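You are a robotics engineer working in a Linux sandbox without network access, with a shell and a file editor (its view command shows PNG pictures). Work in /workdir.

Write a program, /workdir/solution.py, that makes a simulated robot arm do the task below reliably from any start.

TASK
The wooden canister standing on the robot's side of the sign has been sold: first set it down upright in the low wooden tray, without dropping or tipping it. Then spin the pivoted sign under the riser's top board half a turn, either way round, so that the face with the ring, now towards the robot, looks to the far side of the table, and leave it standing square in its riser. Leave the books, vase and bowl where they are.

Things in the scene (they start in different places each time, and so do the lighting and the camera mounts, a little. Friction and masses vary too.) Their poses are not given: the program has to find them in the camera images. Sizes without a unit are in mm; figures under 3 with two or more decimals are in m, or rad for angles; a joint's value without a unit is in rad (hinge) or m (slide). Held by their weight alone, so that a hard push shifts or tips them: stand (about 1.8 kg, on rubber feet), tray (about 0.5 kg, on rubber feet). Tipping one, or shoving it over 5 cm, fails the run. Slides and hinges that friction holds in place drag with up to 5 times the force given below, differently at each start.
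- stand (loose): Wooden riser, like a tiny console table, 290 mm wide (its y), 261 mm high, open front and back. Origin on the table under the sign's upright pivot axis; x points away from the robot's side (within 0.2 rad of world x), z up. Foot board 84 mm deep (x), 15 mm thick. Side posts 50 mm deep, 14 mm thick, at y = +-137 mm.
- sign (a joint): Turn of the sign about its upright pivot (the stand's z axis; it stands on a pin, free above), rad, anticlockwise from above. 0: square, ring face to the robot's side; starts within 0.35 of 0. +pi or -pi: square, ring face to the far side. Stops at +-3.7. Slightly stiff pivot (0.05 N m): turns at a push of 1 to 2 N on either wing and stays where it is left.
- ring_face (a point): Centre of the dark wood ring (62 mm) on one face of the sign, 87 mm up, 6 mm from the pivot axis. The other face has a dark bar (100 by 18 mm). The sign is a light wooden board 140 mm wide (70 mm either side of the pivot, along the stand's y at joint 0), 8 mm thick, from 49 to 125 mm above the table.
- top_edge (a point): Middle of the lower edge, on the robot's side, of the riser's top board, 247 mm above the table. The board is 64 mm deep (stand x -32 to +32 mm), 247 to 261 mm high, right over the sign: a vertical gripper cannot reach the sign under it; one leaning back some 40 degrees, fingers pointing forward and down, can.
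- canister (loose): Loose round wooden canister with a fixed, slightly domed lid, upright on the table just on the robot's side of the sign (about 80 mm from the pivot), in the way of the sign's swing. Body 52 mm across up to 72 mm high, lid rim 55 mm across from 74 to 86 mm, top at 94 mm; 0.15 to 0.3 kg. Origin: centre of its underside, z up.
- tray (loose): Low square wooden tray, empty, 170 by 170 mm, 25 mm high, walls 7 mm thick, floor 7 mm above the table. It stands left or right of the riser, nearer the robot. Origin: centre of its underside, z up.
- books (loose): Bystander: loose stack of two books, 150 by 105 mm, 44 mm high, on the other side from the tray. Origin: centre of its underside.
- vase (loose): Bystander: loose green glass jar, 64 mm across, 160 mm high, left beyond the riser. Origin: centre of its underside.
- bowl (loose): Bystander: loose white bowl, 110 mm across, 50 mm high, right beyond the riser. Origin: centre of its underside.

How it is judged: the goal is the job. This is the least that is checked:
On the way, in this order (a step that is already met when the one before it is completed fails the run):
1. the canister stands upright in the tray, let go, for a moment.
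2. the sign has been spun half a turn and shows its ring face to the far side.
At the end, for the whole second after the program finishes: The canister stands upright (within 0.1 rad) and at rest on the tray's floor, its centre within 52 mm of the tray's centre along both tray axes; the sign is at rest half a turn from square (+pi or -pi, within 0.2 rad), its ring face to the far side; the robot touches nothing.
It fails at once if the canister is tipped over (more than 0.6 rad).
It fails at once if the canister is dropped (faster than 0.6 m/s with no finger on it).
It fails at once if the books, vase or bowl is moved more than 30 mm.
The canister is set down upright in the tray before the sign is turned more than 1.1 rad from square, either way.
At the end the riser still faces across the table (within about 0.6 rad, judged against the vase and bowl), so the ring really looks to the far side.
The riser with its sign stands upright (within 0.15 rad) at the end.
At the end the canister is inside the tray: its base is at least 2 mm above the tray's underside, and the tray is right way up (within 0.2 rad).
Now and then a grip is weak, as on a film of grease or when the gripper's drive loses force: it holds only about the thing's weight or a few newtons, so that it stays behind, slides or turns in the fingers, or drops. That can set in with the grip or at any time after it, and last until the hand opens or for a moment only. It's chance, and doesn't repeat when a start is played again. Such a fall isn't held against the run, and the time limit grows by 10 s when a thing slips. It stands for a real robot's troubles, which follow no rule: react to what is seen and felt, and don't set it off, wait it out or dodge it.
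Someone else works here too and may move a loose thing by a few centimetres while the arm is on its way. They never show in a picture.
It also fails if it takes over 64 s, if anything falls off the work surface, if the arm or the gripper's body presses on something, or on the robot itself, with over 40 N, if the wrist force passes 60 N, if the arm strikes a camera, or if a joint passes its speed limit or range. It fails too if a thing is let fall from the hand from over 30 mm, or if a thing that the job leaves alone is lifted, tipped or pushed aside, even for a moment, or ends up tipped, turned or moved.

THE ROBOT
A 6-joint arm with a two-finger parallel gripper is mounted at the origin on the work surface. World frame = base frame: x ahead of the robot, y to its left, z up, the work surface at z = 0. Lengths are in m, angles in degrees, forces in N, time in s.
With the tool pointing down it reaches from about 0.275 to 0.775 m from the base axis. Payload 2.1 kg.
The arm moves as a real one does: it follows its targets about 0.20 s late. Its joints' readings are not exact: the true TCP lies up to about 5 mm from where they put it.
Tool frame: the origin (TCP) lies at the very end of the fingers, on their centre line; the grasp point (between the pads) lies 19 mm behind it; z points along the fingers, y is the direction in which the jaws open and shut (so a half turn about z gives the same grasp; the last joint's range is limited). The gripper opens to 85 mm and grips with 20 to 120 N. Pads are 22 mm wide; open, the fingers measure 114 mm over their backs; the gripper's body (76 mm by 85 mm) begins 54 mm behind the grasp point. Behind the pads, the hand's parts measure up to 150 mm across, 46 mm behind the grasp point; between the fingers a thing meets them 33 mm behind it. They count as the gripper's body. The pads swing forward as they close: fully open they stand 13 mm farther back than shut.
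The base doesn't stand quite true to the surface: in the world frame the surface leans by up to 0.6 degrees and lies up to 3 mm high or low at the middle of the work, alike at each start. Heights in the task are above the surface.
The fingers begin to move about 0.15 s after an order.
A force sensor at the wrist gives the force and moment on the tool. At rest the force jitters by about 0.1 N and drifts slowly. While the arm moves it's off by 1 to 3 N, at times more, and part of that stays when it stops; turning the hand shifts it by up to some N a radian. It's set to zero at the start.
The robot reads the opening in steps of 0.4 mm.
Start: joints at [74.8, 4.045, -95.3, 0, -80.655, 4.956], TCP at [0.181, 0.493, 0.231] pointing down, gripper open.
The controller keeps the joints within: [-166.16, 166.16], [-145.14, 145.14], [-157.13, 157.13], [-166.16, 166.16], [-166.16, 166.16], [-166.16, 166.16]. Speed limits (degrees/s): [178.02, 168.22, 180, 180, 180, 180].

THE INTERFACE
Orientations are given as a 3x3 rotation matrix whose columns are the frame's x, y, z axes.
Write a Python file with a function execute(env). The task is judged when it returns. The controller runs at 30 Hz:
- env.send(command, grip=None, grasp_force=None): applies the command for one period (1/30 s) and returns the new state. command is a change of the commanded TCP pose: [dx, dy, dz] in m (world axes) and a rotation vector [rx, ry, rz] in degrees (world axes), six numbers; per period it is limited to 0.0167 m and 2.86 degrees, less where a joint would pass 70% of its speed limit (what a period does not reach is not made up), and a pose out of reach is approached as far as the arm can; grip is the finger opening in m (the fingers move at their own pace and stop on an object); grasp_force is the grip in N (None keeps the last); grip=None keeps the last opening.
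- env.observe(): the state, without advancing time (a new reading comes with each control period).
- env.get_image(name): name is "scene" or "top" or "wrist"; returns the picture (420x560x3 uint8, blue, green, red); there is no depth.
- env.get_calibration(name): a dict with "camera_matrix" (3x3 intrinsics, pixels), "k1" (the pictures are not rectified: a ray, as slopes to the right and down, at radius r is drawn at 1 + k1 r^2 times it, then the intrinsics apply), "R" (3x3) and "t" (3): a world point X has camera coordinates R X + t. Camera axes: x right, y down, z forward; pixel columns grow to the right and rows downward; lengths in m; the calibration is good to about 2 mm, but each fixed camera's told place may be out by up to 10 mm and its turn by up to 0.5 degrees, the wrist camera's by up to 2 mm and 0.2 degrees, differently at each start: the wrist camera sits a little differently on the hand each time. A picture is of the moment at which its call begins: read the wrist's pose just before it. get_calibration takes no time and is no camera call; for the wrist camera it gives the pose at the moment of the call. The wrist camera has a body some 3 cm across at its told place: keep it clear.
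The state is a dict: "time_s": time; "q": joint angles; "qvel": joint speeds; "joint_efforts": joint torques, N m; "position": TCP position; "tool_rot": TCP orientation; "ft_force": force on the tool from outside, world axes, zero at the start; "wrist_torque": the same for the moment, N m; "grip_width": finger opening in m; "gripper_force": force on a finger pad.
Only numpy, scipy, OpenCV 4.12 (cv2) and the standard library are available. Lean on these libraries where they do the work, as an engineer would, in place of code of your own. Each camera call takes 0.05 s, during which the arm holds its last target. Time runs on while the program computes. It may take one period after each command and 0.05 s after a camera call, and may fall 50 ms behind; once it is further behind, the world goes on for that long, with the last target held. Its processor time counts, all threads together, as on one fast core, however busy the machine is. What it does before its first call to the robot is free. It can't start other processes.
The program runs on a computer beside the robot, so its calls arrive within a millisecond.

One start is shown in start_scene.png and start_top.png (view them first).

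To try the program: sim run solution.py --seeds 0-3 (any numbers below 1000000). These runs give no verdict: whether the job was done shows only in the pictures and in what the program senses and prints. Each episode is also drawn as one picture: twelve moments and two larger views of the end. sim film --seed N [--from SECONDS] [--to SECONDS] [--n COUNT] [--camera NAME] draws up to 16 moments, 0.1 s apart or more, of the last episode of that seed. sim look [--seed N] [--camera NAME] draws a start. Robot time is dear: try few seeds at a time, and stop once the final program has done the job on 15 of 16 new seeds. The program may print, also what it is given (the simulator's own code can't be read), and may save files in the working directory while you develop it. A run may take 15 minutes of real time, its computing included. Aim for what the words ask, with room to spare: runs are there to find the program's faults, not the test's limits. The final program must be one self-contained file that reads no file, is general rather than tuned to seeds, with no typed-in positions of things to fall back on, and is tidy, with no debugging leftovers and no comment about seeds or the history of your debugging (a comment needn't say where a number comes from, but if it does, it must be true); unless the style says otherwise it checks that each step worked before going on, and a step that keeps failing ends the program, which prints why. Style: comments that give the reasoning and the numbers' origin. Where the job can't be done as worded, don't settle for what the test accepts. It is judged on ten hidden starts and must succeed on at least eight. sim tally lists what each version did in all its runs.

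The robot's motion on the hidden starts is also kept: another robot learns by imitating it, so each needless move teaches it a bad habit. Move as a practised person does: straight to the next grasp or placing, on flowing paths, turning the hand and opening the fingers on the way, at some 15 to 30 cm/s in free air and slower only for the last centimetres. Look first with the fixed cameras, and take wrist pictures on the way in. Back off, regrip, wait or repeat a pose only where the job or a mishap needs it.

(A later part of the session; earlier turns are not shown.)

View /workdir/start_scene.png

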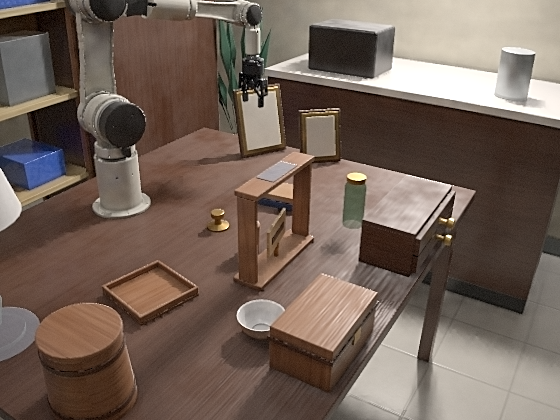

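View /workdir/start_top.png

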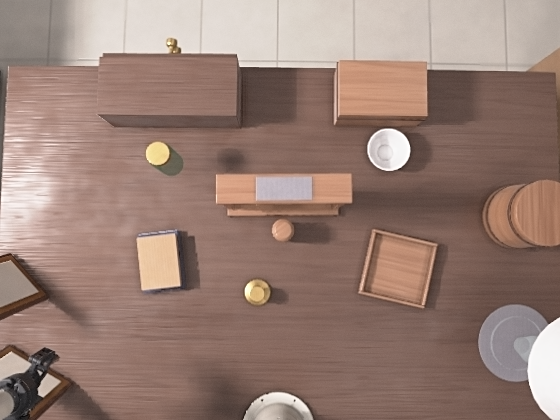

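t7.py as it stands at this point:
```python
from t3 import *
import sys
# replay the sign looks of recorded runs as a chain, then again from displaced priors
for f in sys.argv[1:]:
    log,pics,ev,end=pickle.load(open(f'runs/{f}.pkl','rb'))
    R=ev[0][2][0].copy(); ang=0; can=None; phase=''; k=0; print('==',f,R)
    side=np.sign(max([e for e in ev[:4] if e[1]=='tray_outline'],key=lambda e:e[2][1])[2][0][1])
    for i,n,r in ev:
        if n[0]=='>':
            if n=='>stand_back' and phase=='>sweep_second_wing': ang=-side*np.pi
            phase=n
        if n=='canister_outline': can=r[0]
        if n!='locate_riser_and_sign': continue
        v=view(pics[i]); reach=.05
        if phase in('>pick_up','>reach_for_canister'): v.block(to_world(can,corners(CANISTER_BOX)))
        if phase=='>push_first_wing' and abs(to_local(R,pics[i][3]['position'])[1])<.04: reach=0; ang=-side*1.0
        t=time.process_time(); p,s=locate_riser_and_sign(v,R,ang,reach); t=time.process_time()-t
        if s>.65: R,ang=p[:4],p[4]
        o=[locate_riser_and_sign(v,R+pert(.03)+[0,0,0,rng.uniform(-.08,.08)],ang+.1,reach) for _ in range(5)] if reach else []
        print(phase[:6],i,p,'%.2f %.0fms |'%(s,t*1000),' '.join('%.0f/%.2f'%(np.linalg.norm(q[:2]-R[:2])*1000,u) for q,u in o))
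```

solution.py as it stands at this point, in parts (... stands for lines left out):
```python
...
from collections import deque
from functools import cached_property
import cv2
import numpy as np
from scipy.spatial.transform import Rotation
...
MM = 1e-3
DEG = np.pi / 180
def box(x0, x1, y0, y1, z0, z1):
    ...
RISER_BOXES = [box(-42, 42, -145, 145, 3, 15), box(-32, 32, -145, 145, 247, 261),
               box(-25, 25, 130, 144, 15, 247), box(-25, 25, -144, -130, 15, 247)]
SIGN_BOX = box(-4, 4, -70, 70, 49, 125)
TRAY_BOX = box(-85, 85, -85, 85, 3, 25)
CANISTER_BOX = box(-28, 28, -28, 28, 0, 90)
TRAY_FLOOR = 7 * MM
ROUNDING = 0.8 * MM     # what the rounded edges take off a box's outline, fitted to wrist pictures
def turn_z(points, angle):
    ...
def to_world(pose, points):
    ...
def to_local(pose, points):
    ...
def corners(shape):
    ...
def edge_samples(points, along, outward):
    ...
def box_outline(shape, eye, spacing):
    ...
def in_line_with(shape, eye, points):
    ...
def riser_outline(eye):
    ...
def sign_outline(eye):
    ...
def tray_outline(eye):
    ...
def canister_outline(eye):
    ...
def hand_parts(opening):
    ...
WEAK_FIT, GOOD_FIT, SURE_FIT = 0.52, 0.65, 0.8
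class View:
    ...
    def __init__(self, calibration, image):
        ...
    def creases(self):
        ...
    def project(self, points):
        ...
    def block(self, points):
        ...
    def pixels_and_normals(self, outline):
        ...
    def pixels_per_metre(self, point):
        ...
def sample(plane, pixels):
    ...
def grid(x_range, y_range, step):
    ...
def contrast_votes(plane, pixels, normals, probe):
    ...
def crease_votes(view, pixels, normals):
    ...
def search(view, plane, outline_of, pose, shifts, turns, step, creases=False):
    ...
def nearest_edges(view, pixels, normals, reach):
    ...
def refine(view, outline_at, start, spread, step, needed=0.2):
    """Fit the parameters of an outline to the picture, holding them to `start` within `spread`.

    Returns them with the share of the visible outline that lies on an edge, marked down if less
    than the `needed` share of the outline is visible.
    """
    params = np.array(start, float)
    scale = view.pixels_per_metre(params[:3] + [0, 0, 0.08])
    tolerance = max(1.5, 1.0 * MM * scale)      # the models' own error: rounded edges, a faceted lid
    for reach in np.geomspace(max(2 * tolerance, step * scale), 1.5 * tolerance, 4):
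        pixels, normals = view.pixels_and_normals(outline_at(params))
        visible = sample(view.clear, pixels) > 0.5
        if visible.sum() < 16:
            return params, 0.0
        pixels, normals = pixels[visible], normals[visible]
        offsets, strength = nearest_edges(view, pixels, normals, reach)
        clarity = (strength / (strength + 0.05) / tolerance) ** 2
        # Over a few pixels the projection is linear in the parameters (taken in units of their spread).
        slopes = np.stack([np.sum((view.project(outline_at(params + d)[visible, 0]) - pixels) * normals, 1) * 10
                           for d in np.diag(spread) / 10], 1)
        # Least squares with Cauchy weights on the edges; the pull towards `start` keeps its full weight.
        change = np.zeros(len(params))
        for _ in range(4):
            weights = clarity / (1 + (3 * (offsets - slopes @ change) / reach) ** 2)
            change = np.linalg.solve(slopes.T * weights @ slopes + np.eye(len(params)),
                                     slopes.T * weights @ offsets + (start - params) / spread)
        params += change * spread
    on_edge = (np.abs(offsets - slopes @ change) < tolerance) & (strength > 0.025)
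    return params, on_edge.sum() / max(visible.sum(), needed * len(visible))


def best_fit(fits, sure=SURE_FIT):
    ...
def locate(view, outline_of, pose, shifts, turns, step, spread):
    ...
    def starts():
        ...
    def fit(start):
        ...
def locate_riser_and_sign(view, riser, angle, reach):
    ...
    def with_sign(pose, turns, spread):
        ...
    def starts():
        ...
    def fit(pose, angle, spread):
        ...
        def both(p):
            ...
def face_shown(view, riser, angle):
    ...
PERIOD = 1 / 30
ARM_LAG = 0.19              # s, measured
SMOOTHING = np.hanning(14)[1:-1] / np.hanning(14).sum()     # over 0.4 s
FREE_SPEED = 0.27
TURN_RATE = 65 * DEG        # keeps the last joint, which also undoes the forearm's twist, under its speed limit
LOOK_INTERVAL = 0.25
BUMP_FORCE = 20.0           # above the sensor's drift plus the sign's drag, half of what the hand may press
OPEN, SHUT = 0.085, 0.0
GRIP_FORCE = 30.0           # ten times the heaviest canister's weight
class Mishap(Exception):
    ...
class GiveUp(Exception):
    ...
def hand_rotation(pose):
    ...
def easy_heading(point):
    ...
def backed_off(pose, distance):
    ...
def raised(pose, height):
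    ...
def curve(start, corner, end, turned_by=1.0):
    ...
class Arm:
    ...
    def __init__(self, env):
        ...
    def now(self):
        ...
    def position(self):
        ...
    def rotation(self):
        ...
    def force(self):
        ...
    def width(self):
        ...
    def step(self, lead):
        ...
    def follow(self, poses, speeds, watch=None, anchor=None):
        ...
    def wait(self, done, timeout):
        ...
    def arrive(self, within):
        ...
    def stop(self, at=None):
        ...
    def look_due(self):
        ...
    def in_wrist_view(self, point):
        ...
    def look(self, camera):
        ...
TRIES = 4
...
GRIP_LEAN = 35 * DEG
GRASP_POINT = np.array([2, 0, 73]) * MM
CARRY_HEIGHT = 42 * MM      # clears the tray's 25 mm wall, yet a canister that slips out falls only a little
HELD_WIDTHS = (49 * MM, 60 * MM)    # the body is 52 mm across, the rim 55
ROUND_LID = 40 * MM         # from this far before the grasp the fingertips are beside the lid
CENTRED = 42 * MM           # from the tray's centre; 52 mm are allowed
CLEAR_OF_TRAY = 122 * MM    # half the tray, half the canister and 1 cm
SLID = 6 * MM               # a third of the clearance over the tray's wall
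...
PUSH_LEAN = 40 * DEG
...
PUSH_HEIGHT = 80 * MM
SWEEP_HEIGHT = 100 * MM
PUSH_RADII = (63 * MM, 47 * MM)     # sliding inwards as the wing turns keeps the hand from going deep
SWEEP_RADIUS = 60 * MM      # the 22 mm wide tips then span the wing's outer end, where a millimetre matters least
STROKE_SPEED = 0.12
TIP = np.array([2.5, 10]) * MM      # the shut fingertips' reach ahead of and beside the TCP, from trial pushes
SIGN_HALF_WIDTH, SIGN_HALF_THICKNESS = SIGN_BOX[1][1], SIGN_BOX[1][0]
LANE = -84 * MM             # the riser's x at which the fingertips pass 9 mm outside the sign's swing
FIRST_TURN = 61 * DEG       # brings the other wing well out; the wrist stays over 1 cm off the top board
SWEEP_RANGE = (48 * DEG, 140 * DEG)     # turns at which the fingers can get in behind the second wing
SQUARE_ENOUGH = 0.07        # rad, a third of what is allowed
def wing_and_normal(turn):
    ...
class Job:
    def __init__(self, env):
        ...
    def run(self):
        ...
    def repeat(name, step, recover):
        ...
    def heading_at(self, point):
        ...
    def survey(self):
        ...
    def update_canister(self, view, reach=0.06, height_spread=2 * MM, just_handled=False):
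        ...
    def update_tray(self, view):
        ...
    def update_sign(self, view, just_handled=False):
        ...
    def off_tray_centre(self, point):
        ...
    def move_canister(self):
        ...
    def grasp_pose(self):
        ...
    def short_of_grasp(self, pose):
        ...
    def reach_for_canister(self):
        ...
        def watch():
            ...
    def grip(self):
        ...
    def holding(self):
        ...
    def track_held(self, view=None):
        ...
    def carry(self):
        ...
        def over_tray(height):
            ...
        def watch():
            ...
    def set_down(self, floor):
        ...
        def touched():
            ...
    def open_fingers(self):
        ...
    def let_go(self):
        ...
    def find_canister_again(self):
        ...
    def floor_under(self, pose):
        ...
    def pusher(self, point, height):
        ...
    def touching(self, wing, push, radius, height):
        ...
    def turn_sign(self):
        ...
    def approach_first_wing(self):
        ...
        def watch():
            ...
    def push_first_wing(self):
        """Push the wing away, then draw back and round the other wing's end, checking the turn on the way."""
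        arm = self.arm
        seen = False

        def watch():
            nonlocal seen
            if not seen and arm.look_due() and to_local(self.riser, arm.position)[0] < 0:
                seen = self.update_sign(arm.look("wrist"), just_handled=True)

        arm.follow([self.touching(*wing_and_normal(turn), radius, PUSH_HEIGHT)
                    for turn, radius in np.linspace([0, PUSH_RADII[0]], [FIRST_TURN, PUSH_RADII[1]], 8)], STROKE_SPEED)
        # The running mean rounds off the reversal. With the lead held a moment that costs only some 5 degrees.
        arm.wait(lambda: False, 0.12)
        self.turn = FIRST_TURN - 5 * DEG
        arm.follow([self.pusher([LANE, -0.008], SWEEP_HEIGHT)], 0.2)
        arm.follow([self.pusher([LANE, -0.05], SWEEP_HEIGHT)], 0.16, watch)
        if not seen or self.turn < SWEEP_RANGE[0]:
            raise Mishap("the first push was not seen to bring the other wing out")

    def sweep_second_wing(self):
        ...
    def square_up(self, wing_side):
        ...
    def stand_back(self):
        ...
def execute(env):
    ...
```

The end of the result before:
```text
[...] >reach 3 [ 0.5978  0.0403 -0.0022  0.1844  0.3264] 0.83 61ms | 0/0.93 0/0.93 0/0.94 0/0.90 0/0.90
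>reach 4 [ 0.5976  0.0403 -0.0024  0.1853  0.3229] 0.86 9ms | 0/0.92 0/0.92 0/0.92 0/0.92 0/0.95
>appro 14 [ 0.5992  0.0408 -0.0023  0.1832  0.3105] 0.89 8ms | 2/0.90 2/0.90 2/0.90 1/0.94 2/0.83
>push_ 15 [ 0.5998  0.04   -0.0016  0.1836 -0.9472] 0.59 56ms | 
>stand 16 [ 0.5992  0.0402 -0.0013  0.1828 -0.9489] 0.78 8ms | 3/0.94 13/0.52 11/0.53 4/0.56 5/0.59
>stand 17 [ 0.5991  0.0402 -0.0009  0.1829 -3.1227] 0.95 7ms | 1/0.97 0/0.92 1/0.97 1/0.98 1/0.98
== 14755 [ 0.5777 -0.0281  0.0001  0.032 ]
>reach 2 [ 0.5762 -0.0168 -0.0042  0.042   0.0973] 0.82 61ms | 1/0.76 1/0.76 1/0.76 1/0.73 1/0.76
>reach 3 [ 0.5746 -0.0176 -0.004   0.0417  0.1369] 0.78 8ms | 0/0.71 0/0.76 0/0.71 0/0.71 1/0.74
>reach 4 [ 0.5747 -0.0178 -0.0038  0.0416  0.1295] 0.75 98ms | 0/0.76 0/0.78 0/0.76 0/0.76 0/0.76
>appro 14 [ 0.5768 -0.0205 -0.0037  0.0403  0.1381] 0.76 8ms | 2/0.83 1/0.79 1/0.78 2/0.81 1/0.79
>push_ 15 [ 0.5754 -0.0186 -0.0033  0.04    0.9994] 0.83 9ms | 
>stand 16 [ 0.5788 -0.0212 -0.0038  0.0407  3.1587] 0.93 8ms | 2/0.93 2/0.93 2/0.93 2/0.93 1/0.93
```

```bash
cd /workdir && cp prev.py solution.py && python3 - <<'EOF'
s=open('solution.py').read()
s=s.replace("    return best_fit(fit(*start) for start in starts())\n","""    # The lesser of two supports runs a little lower than one, and searching on would only chase motion blur.
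    return best_fit((fit(*start) for start in starts()), SURE_FIT - 0.05)
""")
s=s.replace("""        arm.wait(lambda: False, 0.12)
""","""        for _ in range(4):
            arm.step(arm.lead)
""")
open('solution.py','w').write(s)
EOF
awk 'length>120{print FILENAME": "FNR}' solution.py; python3 -m pyflakes solution.py 2>&1 | head; python3 t7.py 23270 15754 17758 16752 | cut -c1-120
sim run solution.py --seeds 100-103
```

```text
== 23270 [ 0.5943  0.0518  0.0002 -0.1874]
>reach 2 [ 0.6111  0.0246 -0.0017 -0.1753  0.2037] 0.76 81ms | 1/0.80 0/0.73 1/0.80 2/0.76 1/0.80
>reach 3 [ 0.6115  0.0278 -0.002  -0.176   0.2139] 0.97 8ms | 0/0.96 0/0.96 0/0.96 0/0.94 0/0.94
>reach 4 [ 0.6108  0.0296 -0.0022 -0.1759  0.2089] 0.87 8ms | 0/0.85 0/0.87 0/0.87 0/0.89 0/0.87
>appro 15 [ 0.6108  0.0287 -0.0017 -0.1773  0.161 ] 0.78 8ms | 5/0.86 5/0.86 5/0.89 5/0.86 5/0.89
>push_ 16 [ 0.6095  0.0284 -0.0006 -0.1774 -1.0705] 0.88 11ms | 
>stand 17 [ 0.6097  0.0281  0.0004 -0.1776 -1.079 ] 0.70 128ms | 2/0.64 2/0.62 2/0.64 2/0.64 2/0.59
>stand 18 [ 0.609   0.0282  0.0013 -0.1782 -2.9254] 0.92 41ms | 2/0.94 2/0.97 2/0.94 2/0.95 2/0.97
>stand 19 [ 0.6086  0.0277  0.0017 -0.179  -2.9219] 0.93 7ms | 1/0.96 0/0.97 1/0.96 1/0.96 1/0.96
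>stand 20 [ 0.6079  0.0276  0.0022 -0.1797 -3.2142] 0.88 36ms | 0/0.93 0/0.93 0/0.93 0/0.91 0/0.93
== 15754 [0.5951 0.0479 0.0001 0.1811]
>reach 1 [0.5964 0.04   0.0011 0.1588 0.3551] 0.80 82ms | 2/0.66 0/0.76 2/0.76 5/0.56 5/0.56
>reach 2 [0.5965 0.0402 0.0011 0.1625 0.3596] 0.77 9ms | 1/0.86 1/0.86 1/0.86 1/0.86 1/0.86
>reach 3 [ 0.5978  0.0403 -0.0022  0.1844  0.3264] 0.93 72ms | 0/0.93 0/0.94 0/0.93 0/0.94 0/0.94
>reach 4 [ 0.5976  0.0403 -0.0024  0.1853  0.3229] 0.86 7ms | 0/0.94 0/0.92 0/0.94 0/0.90 0/0.95
>appro 14 [ 0.5992  0.0408 -0.0023  0.1832  0.3105] 0.89 8ms | 2/0.90 2/0.90 1/0.90 2/0.90 2/0.90
>push_ 15 [ 0.5998  0.04   -0.0016  0.1836 -0.9472] 0.59 71ms | 
>stand 16 [ 0.5992  0.0402 -0.0013  0.1828 -0.9489] 0.78 10ms | 3/0.56 3/0.92 31/0.59 3/0.92 3/0.94
>stand 17 [ 0.5991  0.0402 -0.0009  0.1829 -3.1227] 0.95 9ms | 1/0.98 1/0.98 1/0.98 1/0.96 7/0.84
== 17758 [ 0.6337 -0.0143  0.0002  0.1022]
>reach 2 [ 0.6212 -0.0154 -0.0021  0.108  -0.2718] 0.82 69ms | 0/0.83 0/0.83 0/0.79 0/0.85 0/0.84
>reach 3 [ 0.6209 -0.0151 -0.0018  0.1107 -0.2752] 0.87 8ms | 0/0.88 0/0.90 0/0.88 0/0.88 0/0.88
>reach 4 [ 0.621  -0.015  -0.0017  0.1124 -0.279 ] 0.90 8ms | 0/0.96 0/0.94 0/0.94 0/0.94 0/0.93
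>reach 5 [ 0.6206 -0.0155 -0.0015  0.114  -0.2829] 0.93 8ms | 1/0.76 0/0.72 1/0.74 1/0.74 0/0.90
>appro 15 [ 0.6198 -0.0126 -0.0007  0.1289 -0.272 ] 0.83 74ms | 1/0.86 0/0.83 2/0.82 0/0.83 2/0.79
>appro 16 [ 0.6207 -0.0135 -0.0002  0.1289 -0.2896] 0.97 7ms | 1/0.94 1/0.97 0/0.97 1/0.97 1/0.97
>push_ 17 [ 0.6208 -0.0143 -0.      0.1279  1.0503] 0.93 36ms | 
>stand 18 [ 0.6195 -0.0136  0.0004  0.1268  3.1119] 0.96 9ms | 1/0.97 1/0.97 1/0.97 2/0.87 1/0.97
== 16752 [0.5916 0.0324 0.0002 0.1061]
>reach 1 [0.5857 0.0399 0.0003 0.0718 0.0136] 0.62 109ms | 8/0.56 8/0.45 8/0.56 8/0.52 8/0.56
>reach 2 [ 0.5896  0.0426 -0.0039  0.1213 -0.0728] 0.76 66ms | 1/0.64 1/0.62 1/0.66 1/0.59 1/0.64
>reach 3 [ 0.5882  0.042  -0.0039  0.1198 -0.0406] 0.91 9ms | 0/0.88 0/0.88 0/0.87 0/0.87 0/0.88
>reach 4 [ 0.5882  0.0421 -0.0033  0.1201 -0.0327] 0.89 10ms | 0/0.87 0/0.87 0/0.87 0/0.87 0/0.87
>reach 5 [ 0.5882  0.0417 -0.003   0.1205 -0.0376] 0.97 7ms | 0/0.97 0/0.97 0/0.97 10/0.78 0/0.96
>appro 16 [ 0.5884  0.0412 -0.0028  0.1213 -0.0371] 0.89 9ms | 5/0.69 5/0.73 41/0.42 5/0.69 5/0.66
>push_ 17 [ 0.5885  0.0412 -0.0025  0.1214  1.0028] 0.81 10ms | 
>stand 18 [ 0.5878  0.0405 -0.0015  0.1215  3.1478] 0.96 10ms | 8/0.67 7/0.74 6/0.74 7/0.74 6/0.74
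seed 100: ran (16.58 s, 0.22 s of it while the program computed)
  peaks (forces smoothed over 0.04 s; joint_speed as a share of its limit): {'wrist_N': 14.56, 'joint_speed': 0.36}
  printed:
    The canister stands in the tray and the sign shows its ring to the far side.
seed 101: ran (16.51 s, 0.34 s of it while the program computed)
  peaks (forces smoothed over 0.04 s; joint_speed as a share of its limit): {'wrist_N': 23.0, 'joint_speed': 0.36}
  printed:
    The canister stands in the tray and the sign shows its ring to the far side.
seed 102: ran (15.81 s, 0.12 s of it while the program computed)
  peaks (forces smoothed over 0.04 s; joint_speed as a share of its limit): {'wrist_N': 23.26, 'joint_speed': 0.27}; upsets: ['tray was moved 26 mm at 1.6 s']
  printed:
    The canister stands in the tray and the sign shows its ring to the far side.
seed 103: ran (16.9 s, 0.35 s of it while the program computed)
  peaks (forces smoothed over 0.04 s; joint_speed as a share of its limit): {'wrist_N': 17.82, 'joint_speed': 0.32}; upsets: ['tray was moved 18 mm at 1.5 s']
  printed:
    The canister stands in the tray and the sign shows its ring to the far side.
seed 100 drawn, picture: /workdir/pics/film_41_100.png
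seed 101 drawn, picture: /workdir/pics/film_41_101.png
seed 102 drawn, picture: /workdir/pics/film_41_102.png
seed 103 drawn, picture: /workdir/pics/film_41_103.png
4 run
```

View /workdir/pics/film_41_100.png

```bash
cd /workdir && sim run solution.py --seeds 104-107
```

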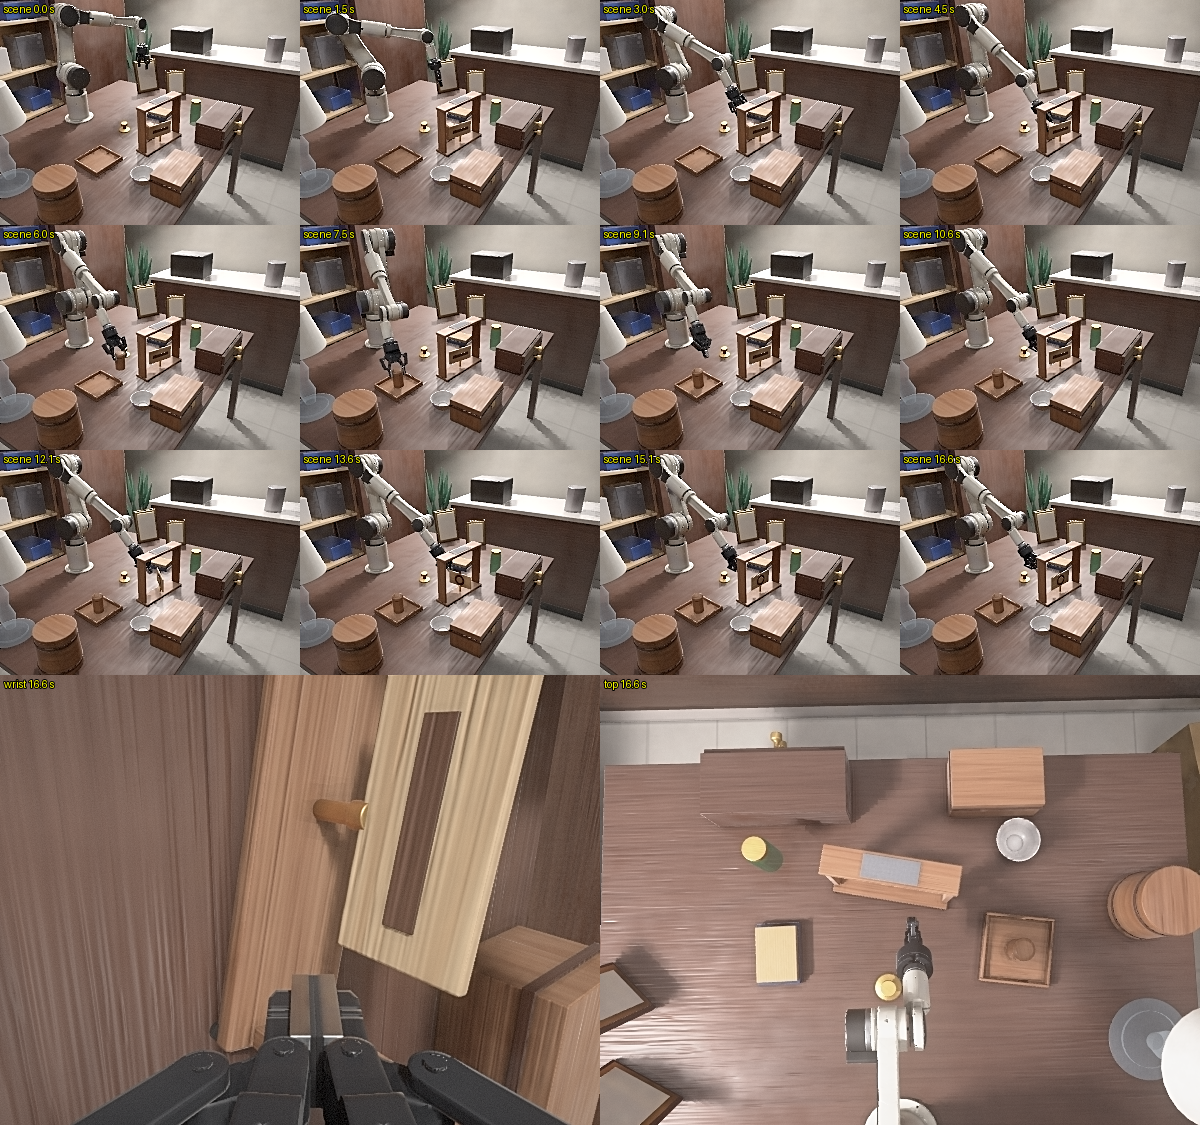

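```text
seed 104: ran (16.3 s, 0.15 s of it while the program computed)
  peaks (forces smoothed over 0.04 s; joint_speed as a share of its limit): {'wrist_N': 13.81, 'joint_speed': 0.34}
  printed:
    The canister stands in the tray and the sign shows its ring to the far side.
seed 105: ran (16.05 s, 0.35 s of it while the program computed)
  peaks (forces smoothed over 0.04 s; joint_speed as a share of its limit): {'wrist_N': 20.27, 'joint_speed': 0.3}; upsets: ['tray was moved 29 mm at 5.6 s']
  printed:
    The canister stands in the tray and the sign shows its ring to the far side.
seed 106: ran (16.11 s, 0.28 s of it while the program computed)
  peaks (forces smoothed over 0.04 s; joint_speed as a share of its limit): {'wrist_N': 20.06, 'joint_speed': 0.34}
  printed:
    The canister stands in the tray and the sign shows its ring to the far side.
seed 107: ran (16.32 s, 0.2 s of it while the program computed)
  peaks (forces smoothed over 0.04 s; joint_speed as a share of its limit): {'wrist_N': 20.08, 'joint_speed': 0.34}
  printed:
    The canister stands in the tray and the sign shows its ring to the far side.
seed 104 drawn, picture: /workdir/pics/film_45_104.png
seed 105 drawn, picture: /workdir/pics/film_45_105.png
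seed 106 drawn, picture: /workdir/pics/film_45_106.png
seed 107 drawn, picture: /workdir/pics/film_45_107.png
4 run
```

```bash
cd /workdir && sim run solution.py --seeds 108-111; sim run solution.py --seeds 112-115
```

```text
seed 108: ran (16.61 s, 0.33 s of it while the program computed)
  peaks (forces smoothed over 0.04 s; joint_speed as a share of its limit): {'wrist_N': 20.84, 'joint_speed': 0.29}; upsets: ['tray was moved 27 mm at 1.4 s']
  printed:
    The canister stands in the tray and the sign shows its ring to the far side.
seed 109: ran (16.7 s, 0.35 s of it while the program computed)
  peaks (forces smoothed over 0.04 s; joint_speed as a share of its limit): {'wrist_N': 17.27, 'joint_speed': 0.34}
  printed:
    The canister stands in the tray and the sign shows its ring to the far side.
seed 110: ran (16.59 s, 0.29 s of it while the program computed)
  peaks (forces smoothed over 0.04 s; joint_speed as a share of its limit): {'wrist_N': 20.62, 'joint_speed': 0.37}
  printed:
    The canister stands in the tray and the sign shows its ring to the far side.
seed 111: ran (16.1 s, 0.27 s of it while the program computed)
  peaks (forces smoothed over 0.04 s; joint_speed as a share of its limit): {'wrist_N': 6.47, 'joint_speed': 0.34}
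  printed:
    The canister stands in the tray and the sign shows its ring to the far side.
seed 108 drawn, picture: /workdir/pics/film_49_108.png
seed 109 drawn, picture: /workdir/pics/film_49_109.png
seed 110 drawn, picture: /workdir/pics/film_49_110.png
seed 111 drawn, picture: /workdir/pics/film_49_111.png
4 run
seed 112: ran (15.44 s, 0.14 s of it while the program computed)
  peaks (forces smoothed over 0.04 s; joint_speed as a share of its limit): {'wrist_N': 28.0, 'joint_speed': 0.4}
  printed:
    The canister stands in the tray and the sign shows its ring to the far side.
seed 113: ran (16.15 s, 0.28 s of it while the program computed)
  peaks (forces smoothed over 0.04 s; joint_speed as a share of its limit): {'wrist_N': 21.34, 'joint_speed': 0.29}
  printed:
    The canister stands in the tray and the sign shows its ring to the far side.
seed 114: ran (16.37 s, 0.23 s of it while the program computed)
  peaks (forces smoothed over 0.04 s; joint_speed as a share of its limit): {'wrist_N': 18.42, 'joint_speed': 0.34}
  printed:
    The canister stands in the tray and the sign shows its ring to the far side.
seed 115: ran (18.54 s, 0.29 s of it while the program computed)
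  peaks (forces smoothed over 0.04 s; joint_speed as a share of its limit): {'wrist_N': 18.91, 'joint_speed': 0.34}
  printed:
    While trying to put the canister in the tray: the grip on the canister is failing.
    The canister stands in the tray and the sign shows its ring to the far side.
seed 112 drawn, picture: /workdir/pics/film_53_112.png
seed 113 drawn, picture: /workdir/pics/film_53_113.png
seed 114 drawn, picture: /workdir/pics/film_53_114.png
seed 115 drawn, picture: /workdir/pics/film_53_115.png
4 run
```

```bash
cd /workdir && python3 - <<'EOF'
import cv2,glob,numpy as np
for name,rng in (('a',range(100,108)),('b',range(108,116))):
    t=[]
    for s in rng:
        im=cv2.imread(sorted(glob.glob(f'pics/film_*_{s}.png'))[-1])
        sc=cv2.resize(im[510:660,950:1130],(360,300)); w=cv2.resize(im[675:,:600],(400,300)); top=cv2.resize(im[790:1030,700:1100],(500,300))
        c=np.hstack([sc,w,top]); cv2.putText(c,str(s),(5,290),0,1,(0,255,255),2); t.append(c)
    cv2.imwrite(f'pics/{name}.png',np.vstack([np.hstack(t[i:i+2]) for i in range(0,8,2)]))
EOF
sim tally | tail -4
```

View /workdir/pics/a.png

View /workdir/pics/b.png

```text
version 9, dev.py: 6 runs, on seeds 1,3,8-11; peak wrist force 24 N, highest fall 0 mm, largest shift of a thing to be left alone 0 mm
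version 10, dev.py: 3 runs, on seeds 12-14; peak wrist force 27 N, highest fall 18 mm, largest shift of a thing to be left alone 0 mm
version 11, dev.py: 1 runs, on seeds 15; peak wrist force 26 N, highest fall 0 mm, largest shift of a thing to be left alone 0 mm
version 12, solution.py as it stands: 16 runs, on seeds 100-115; peak wrist force 28 N, highest fall 0 mm, largest shift of a thing to be left alone 0 mm
```

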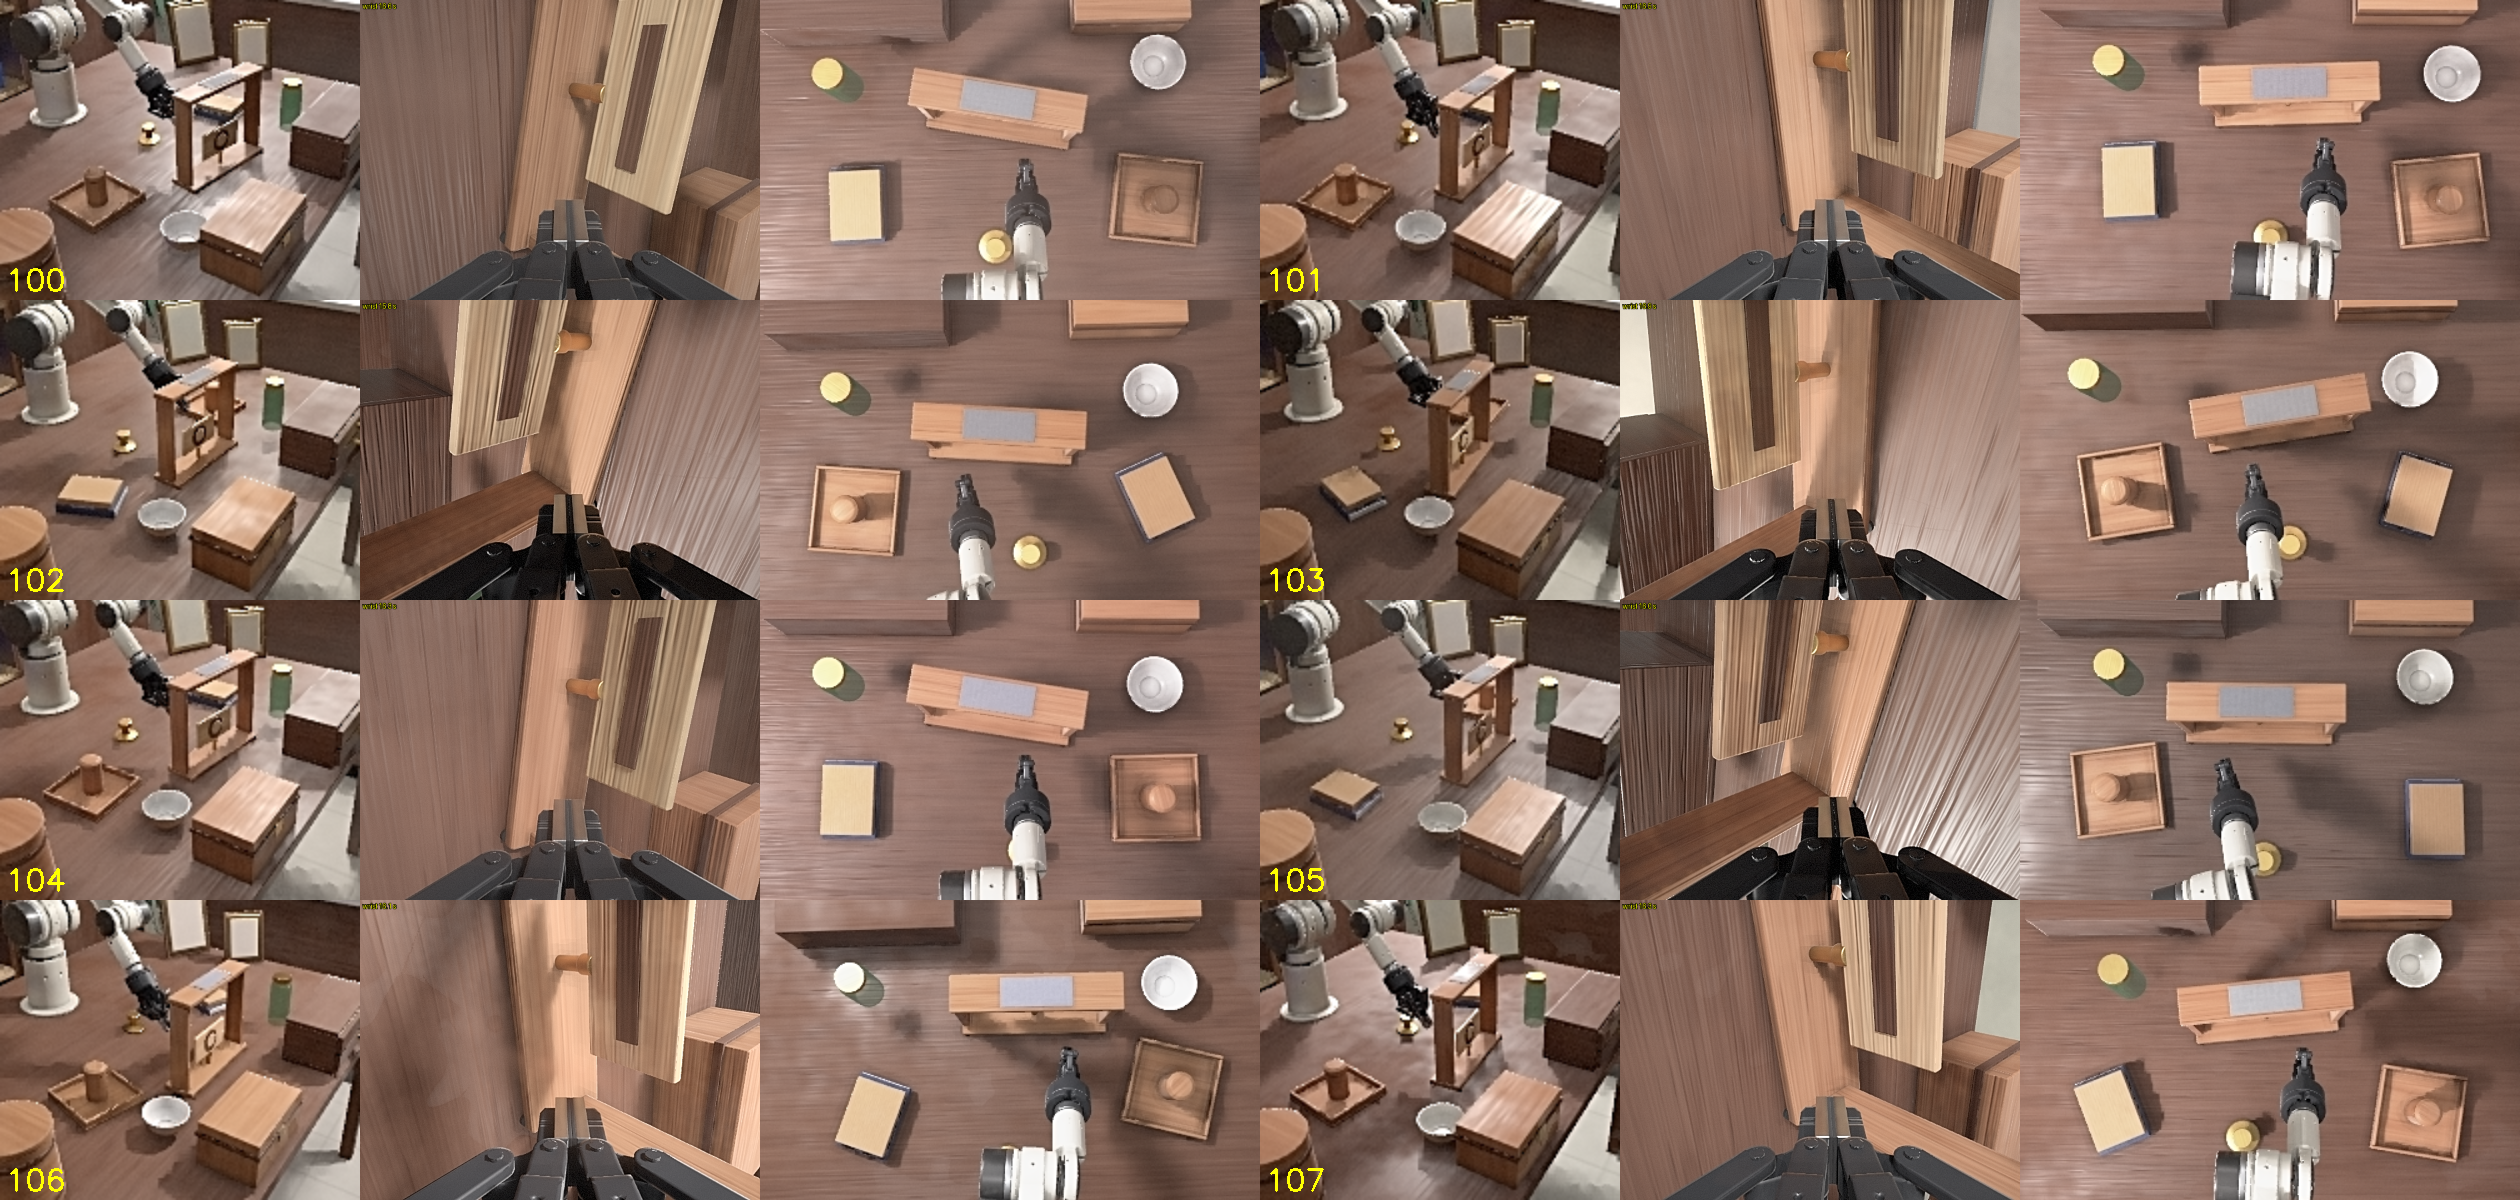

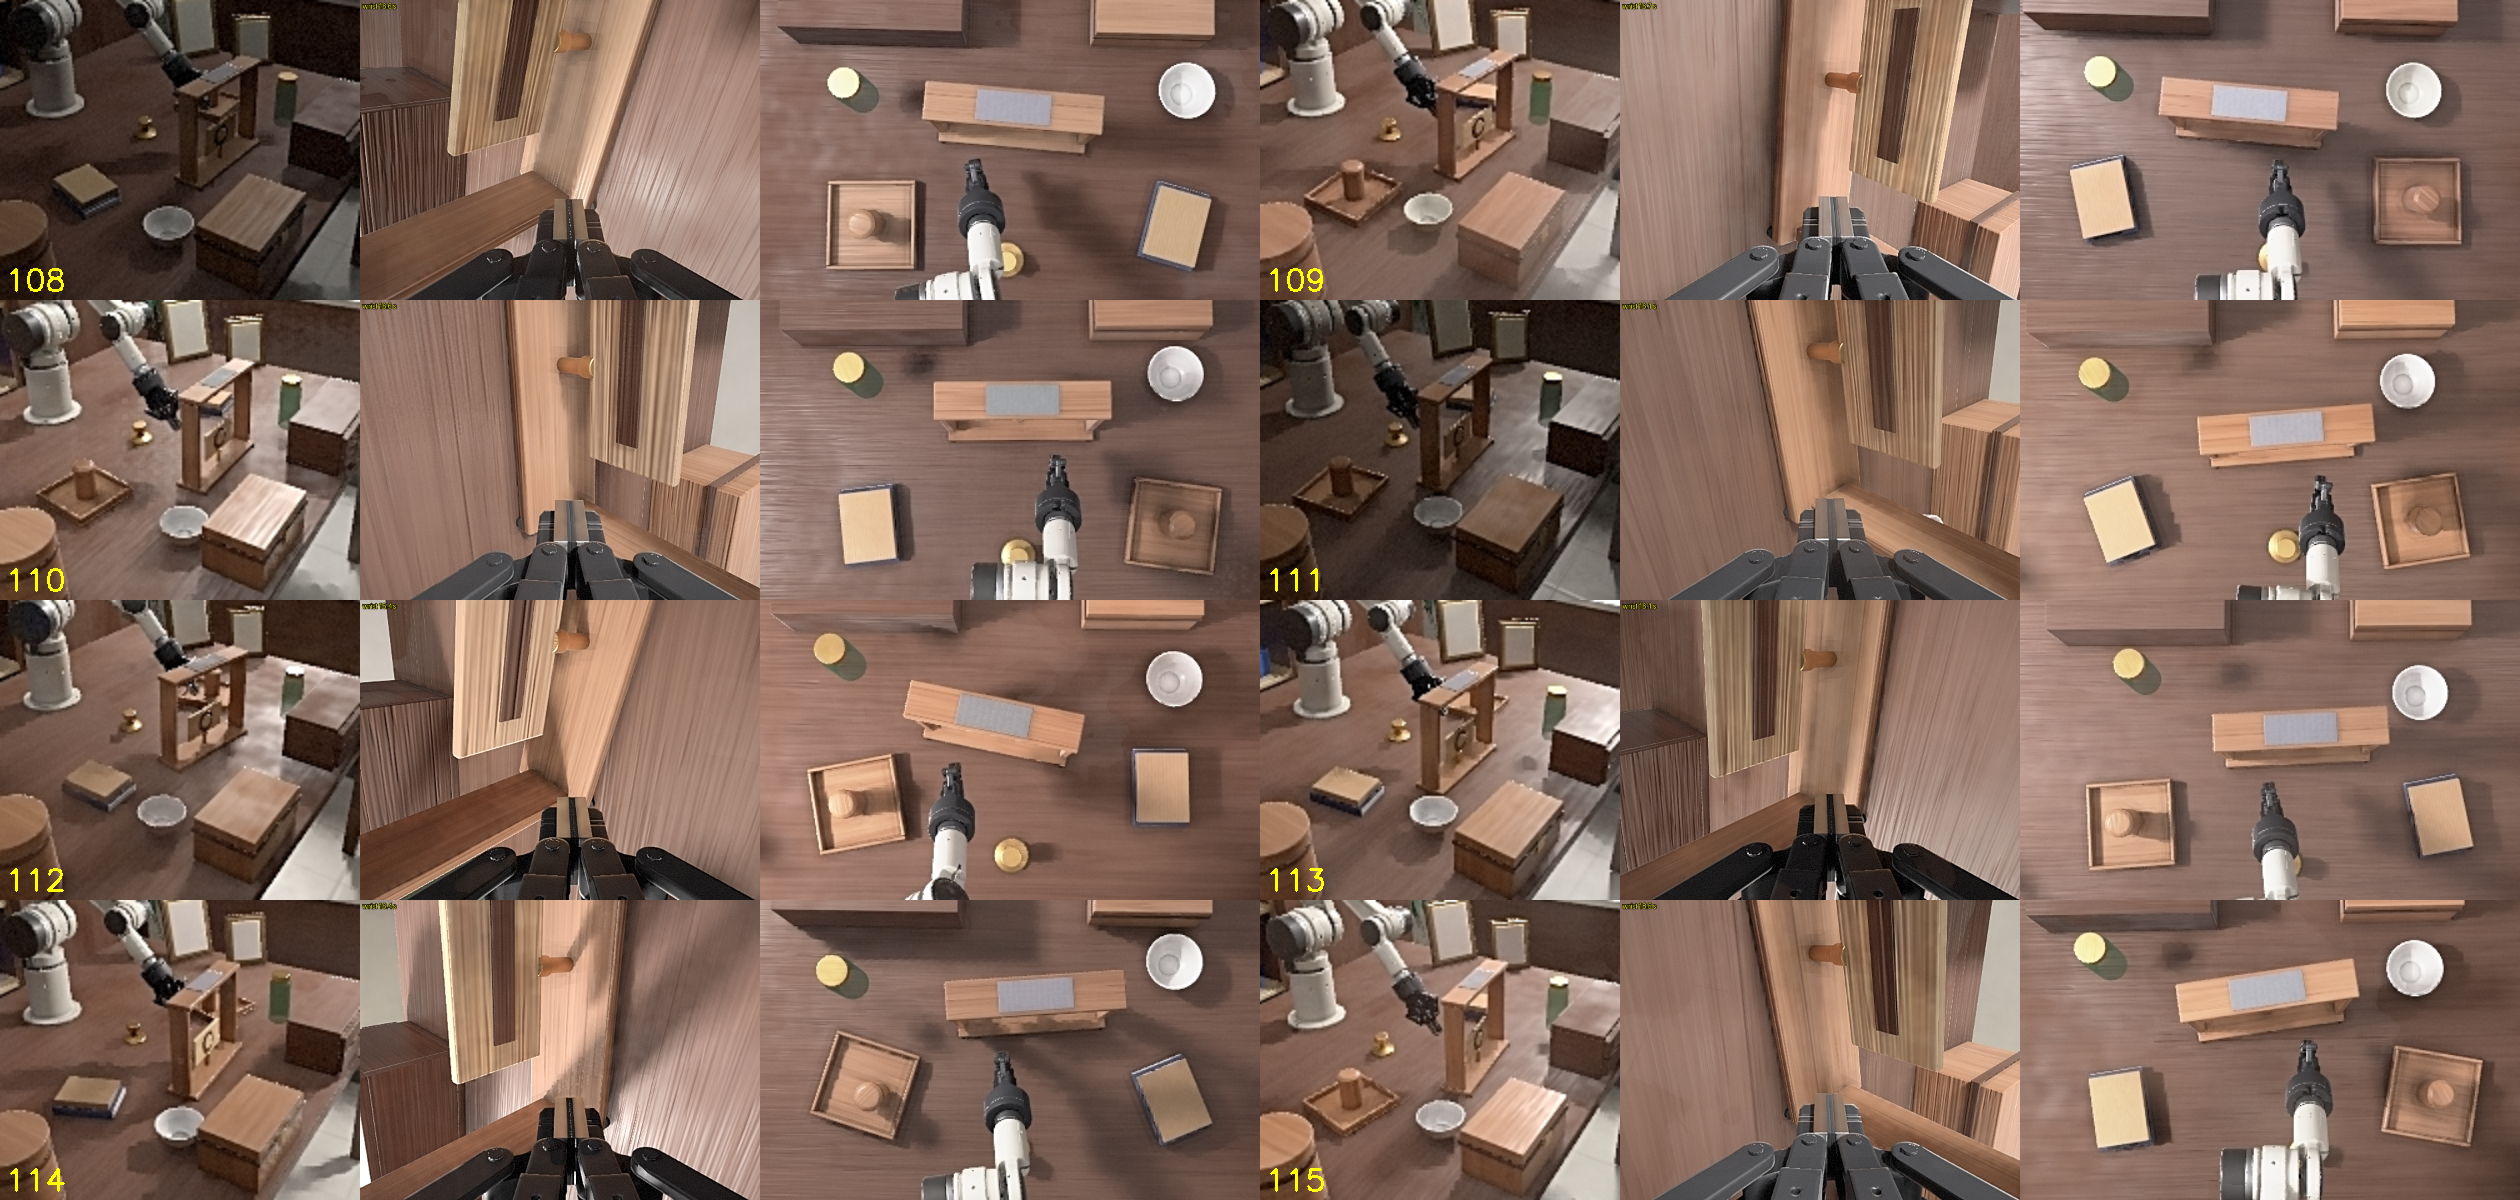

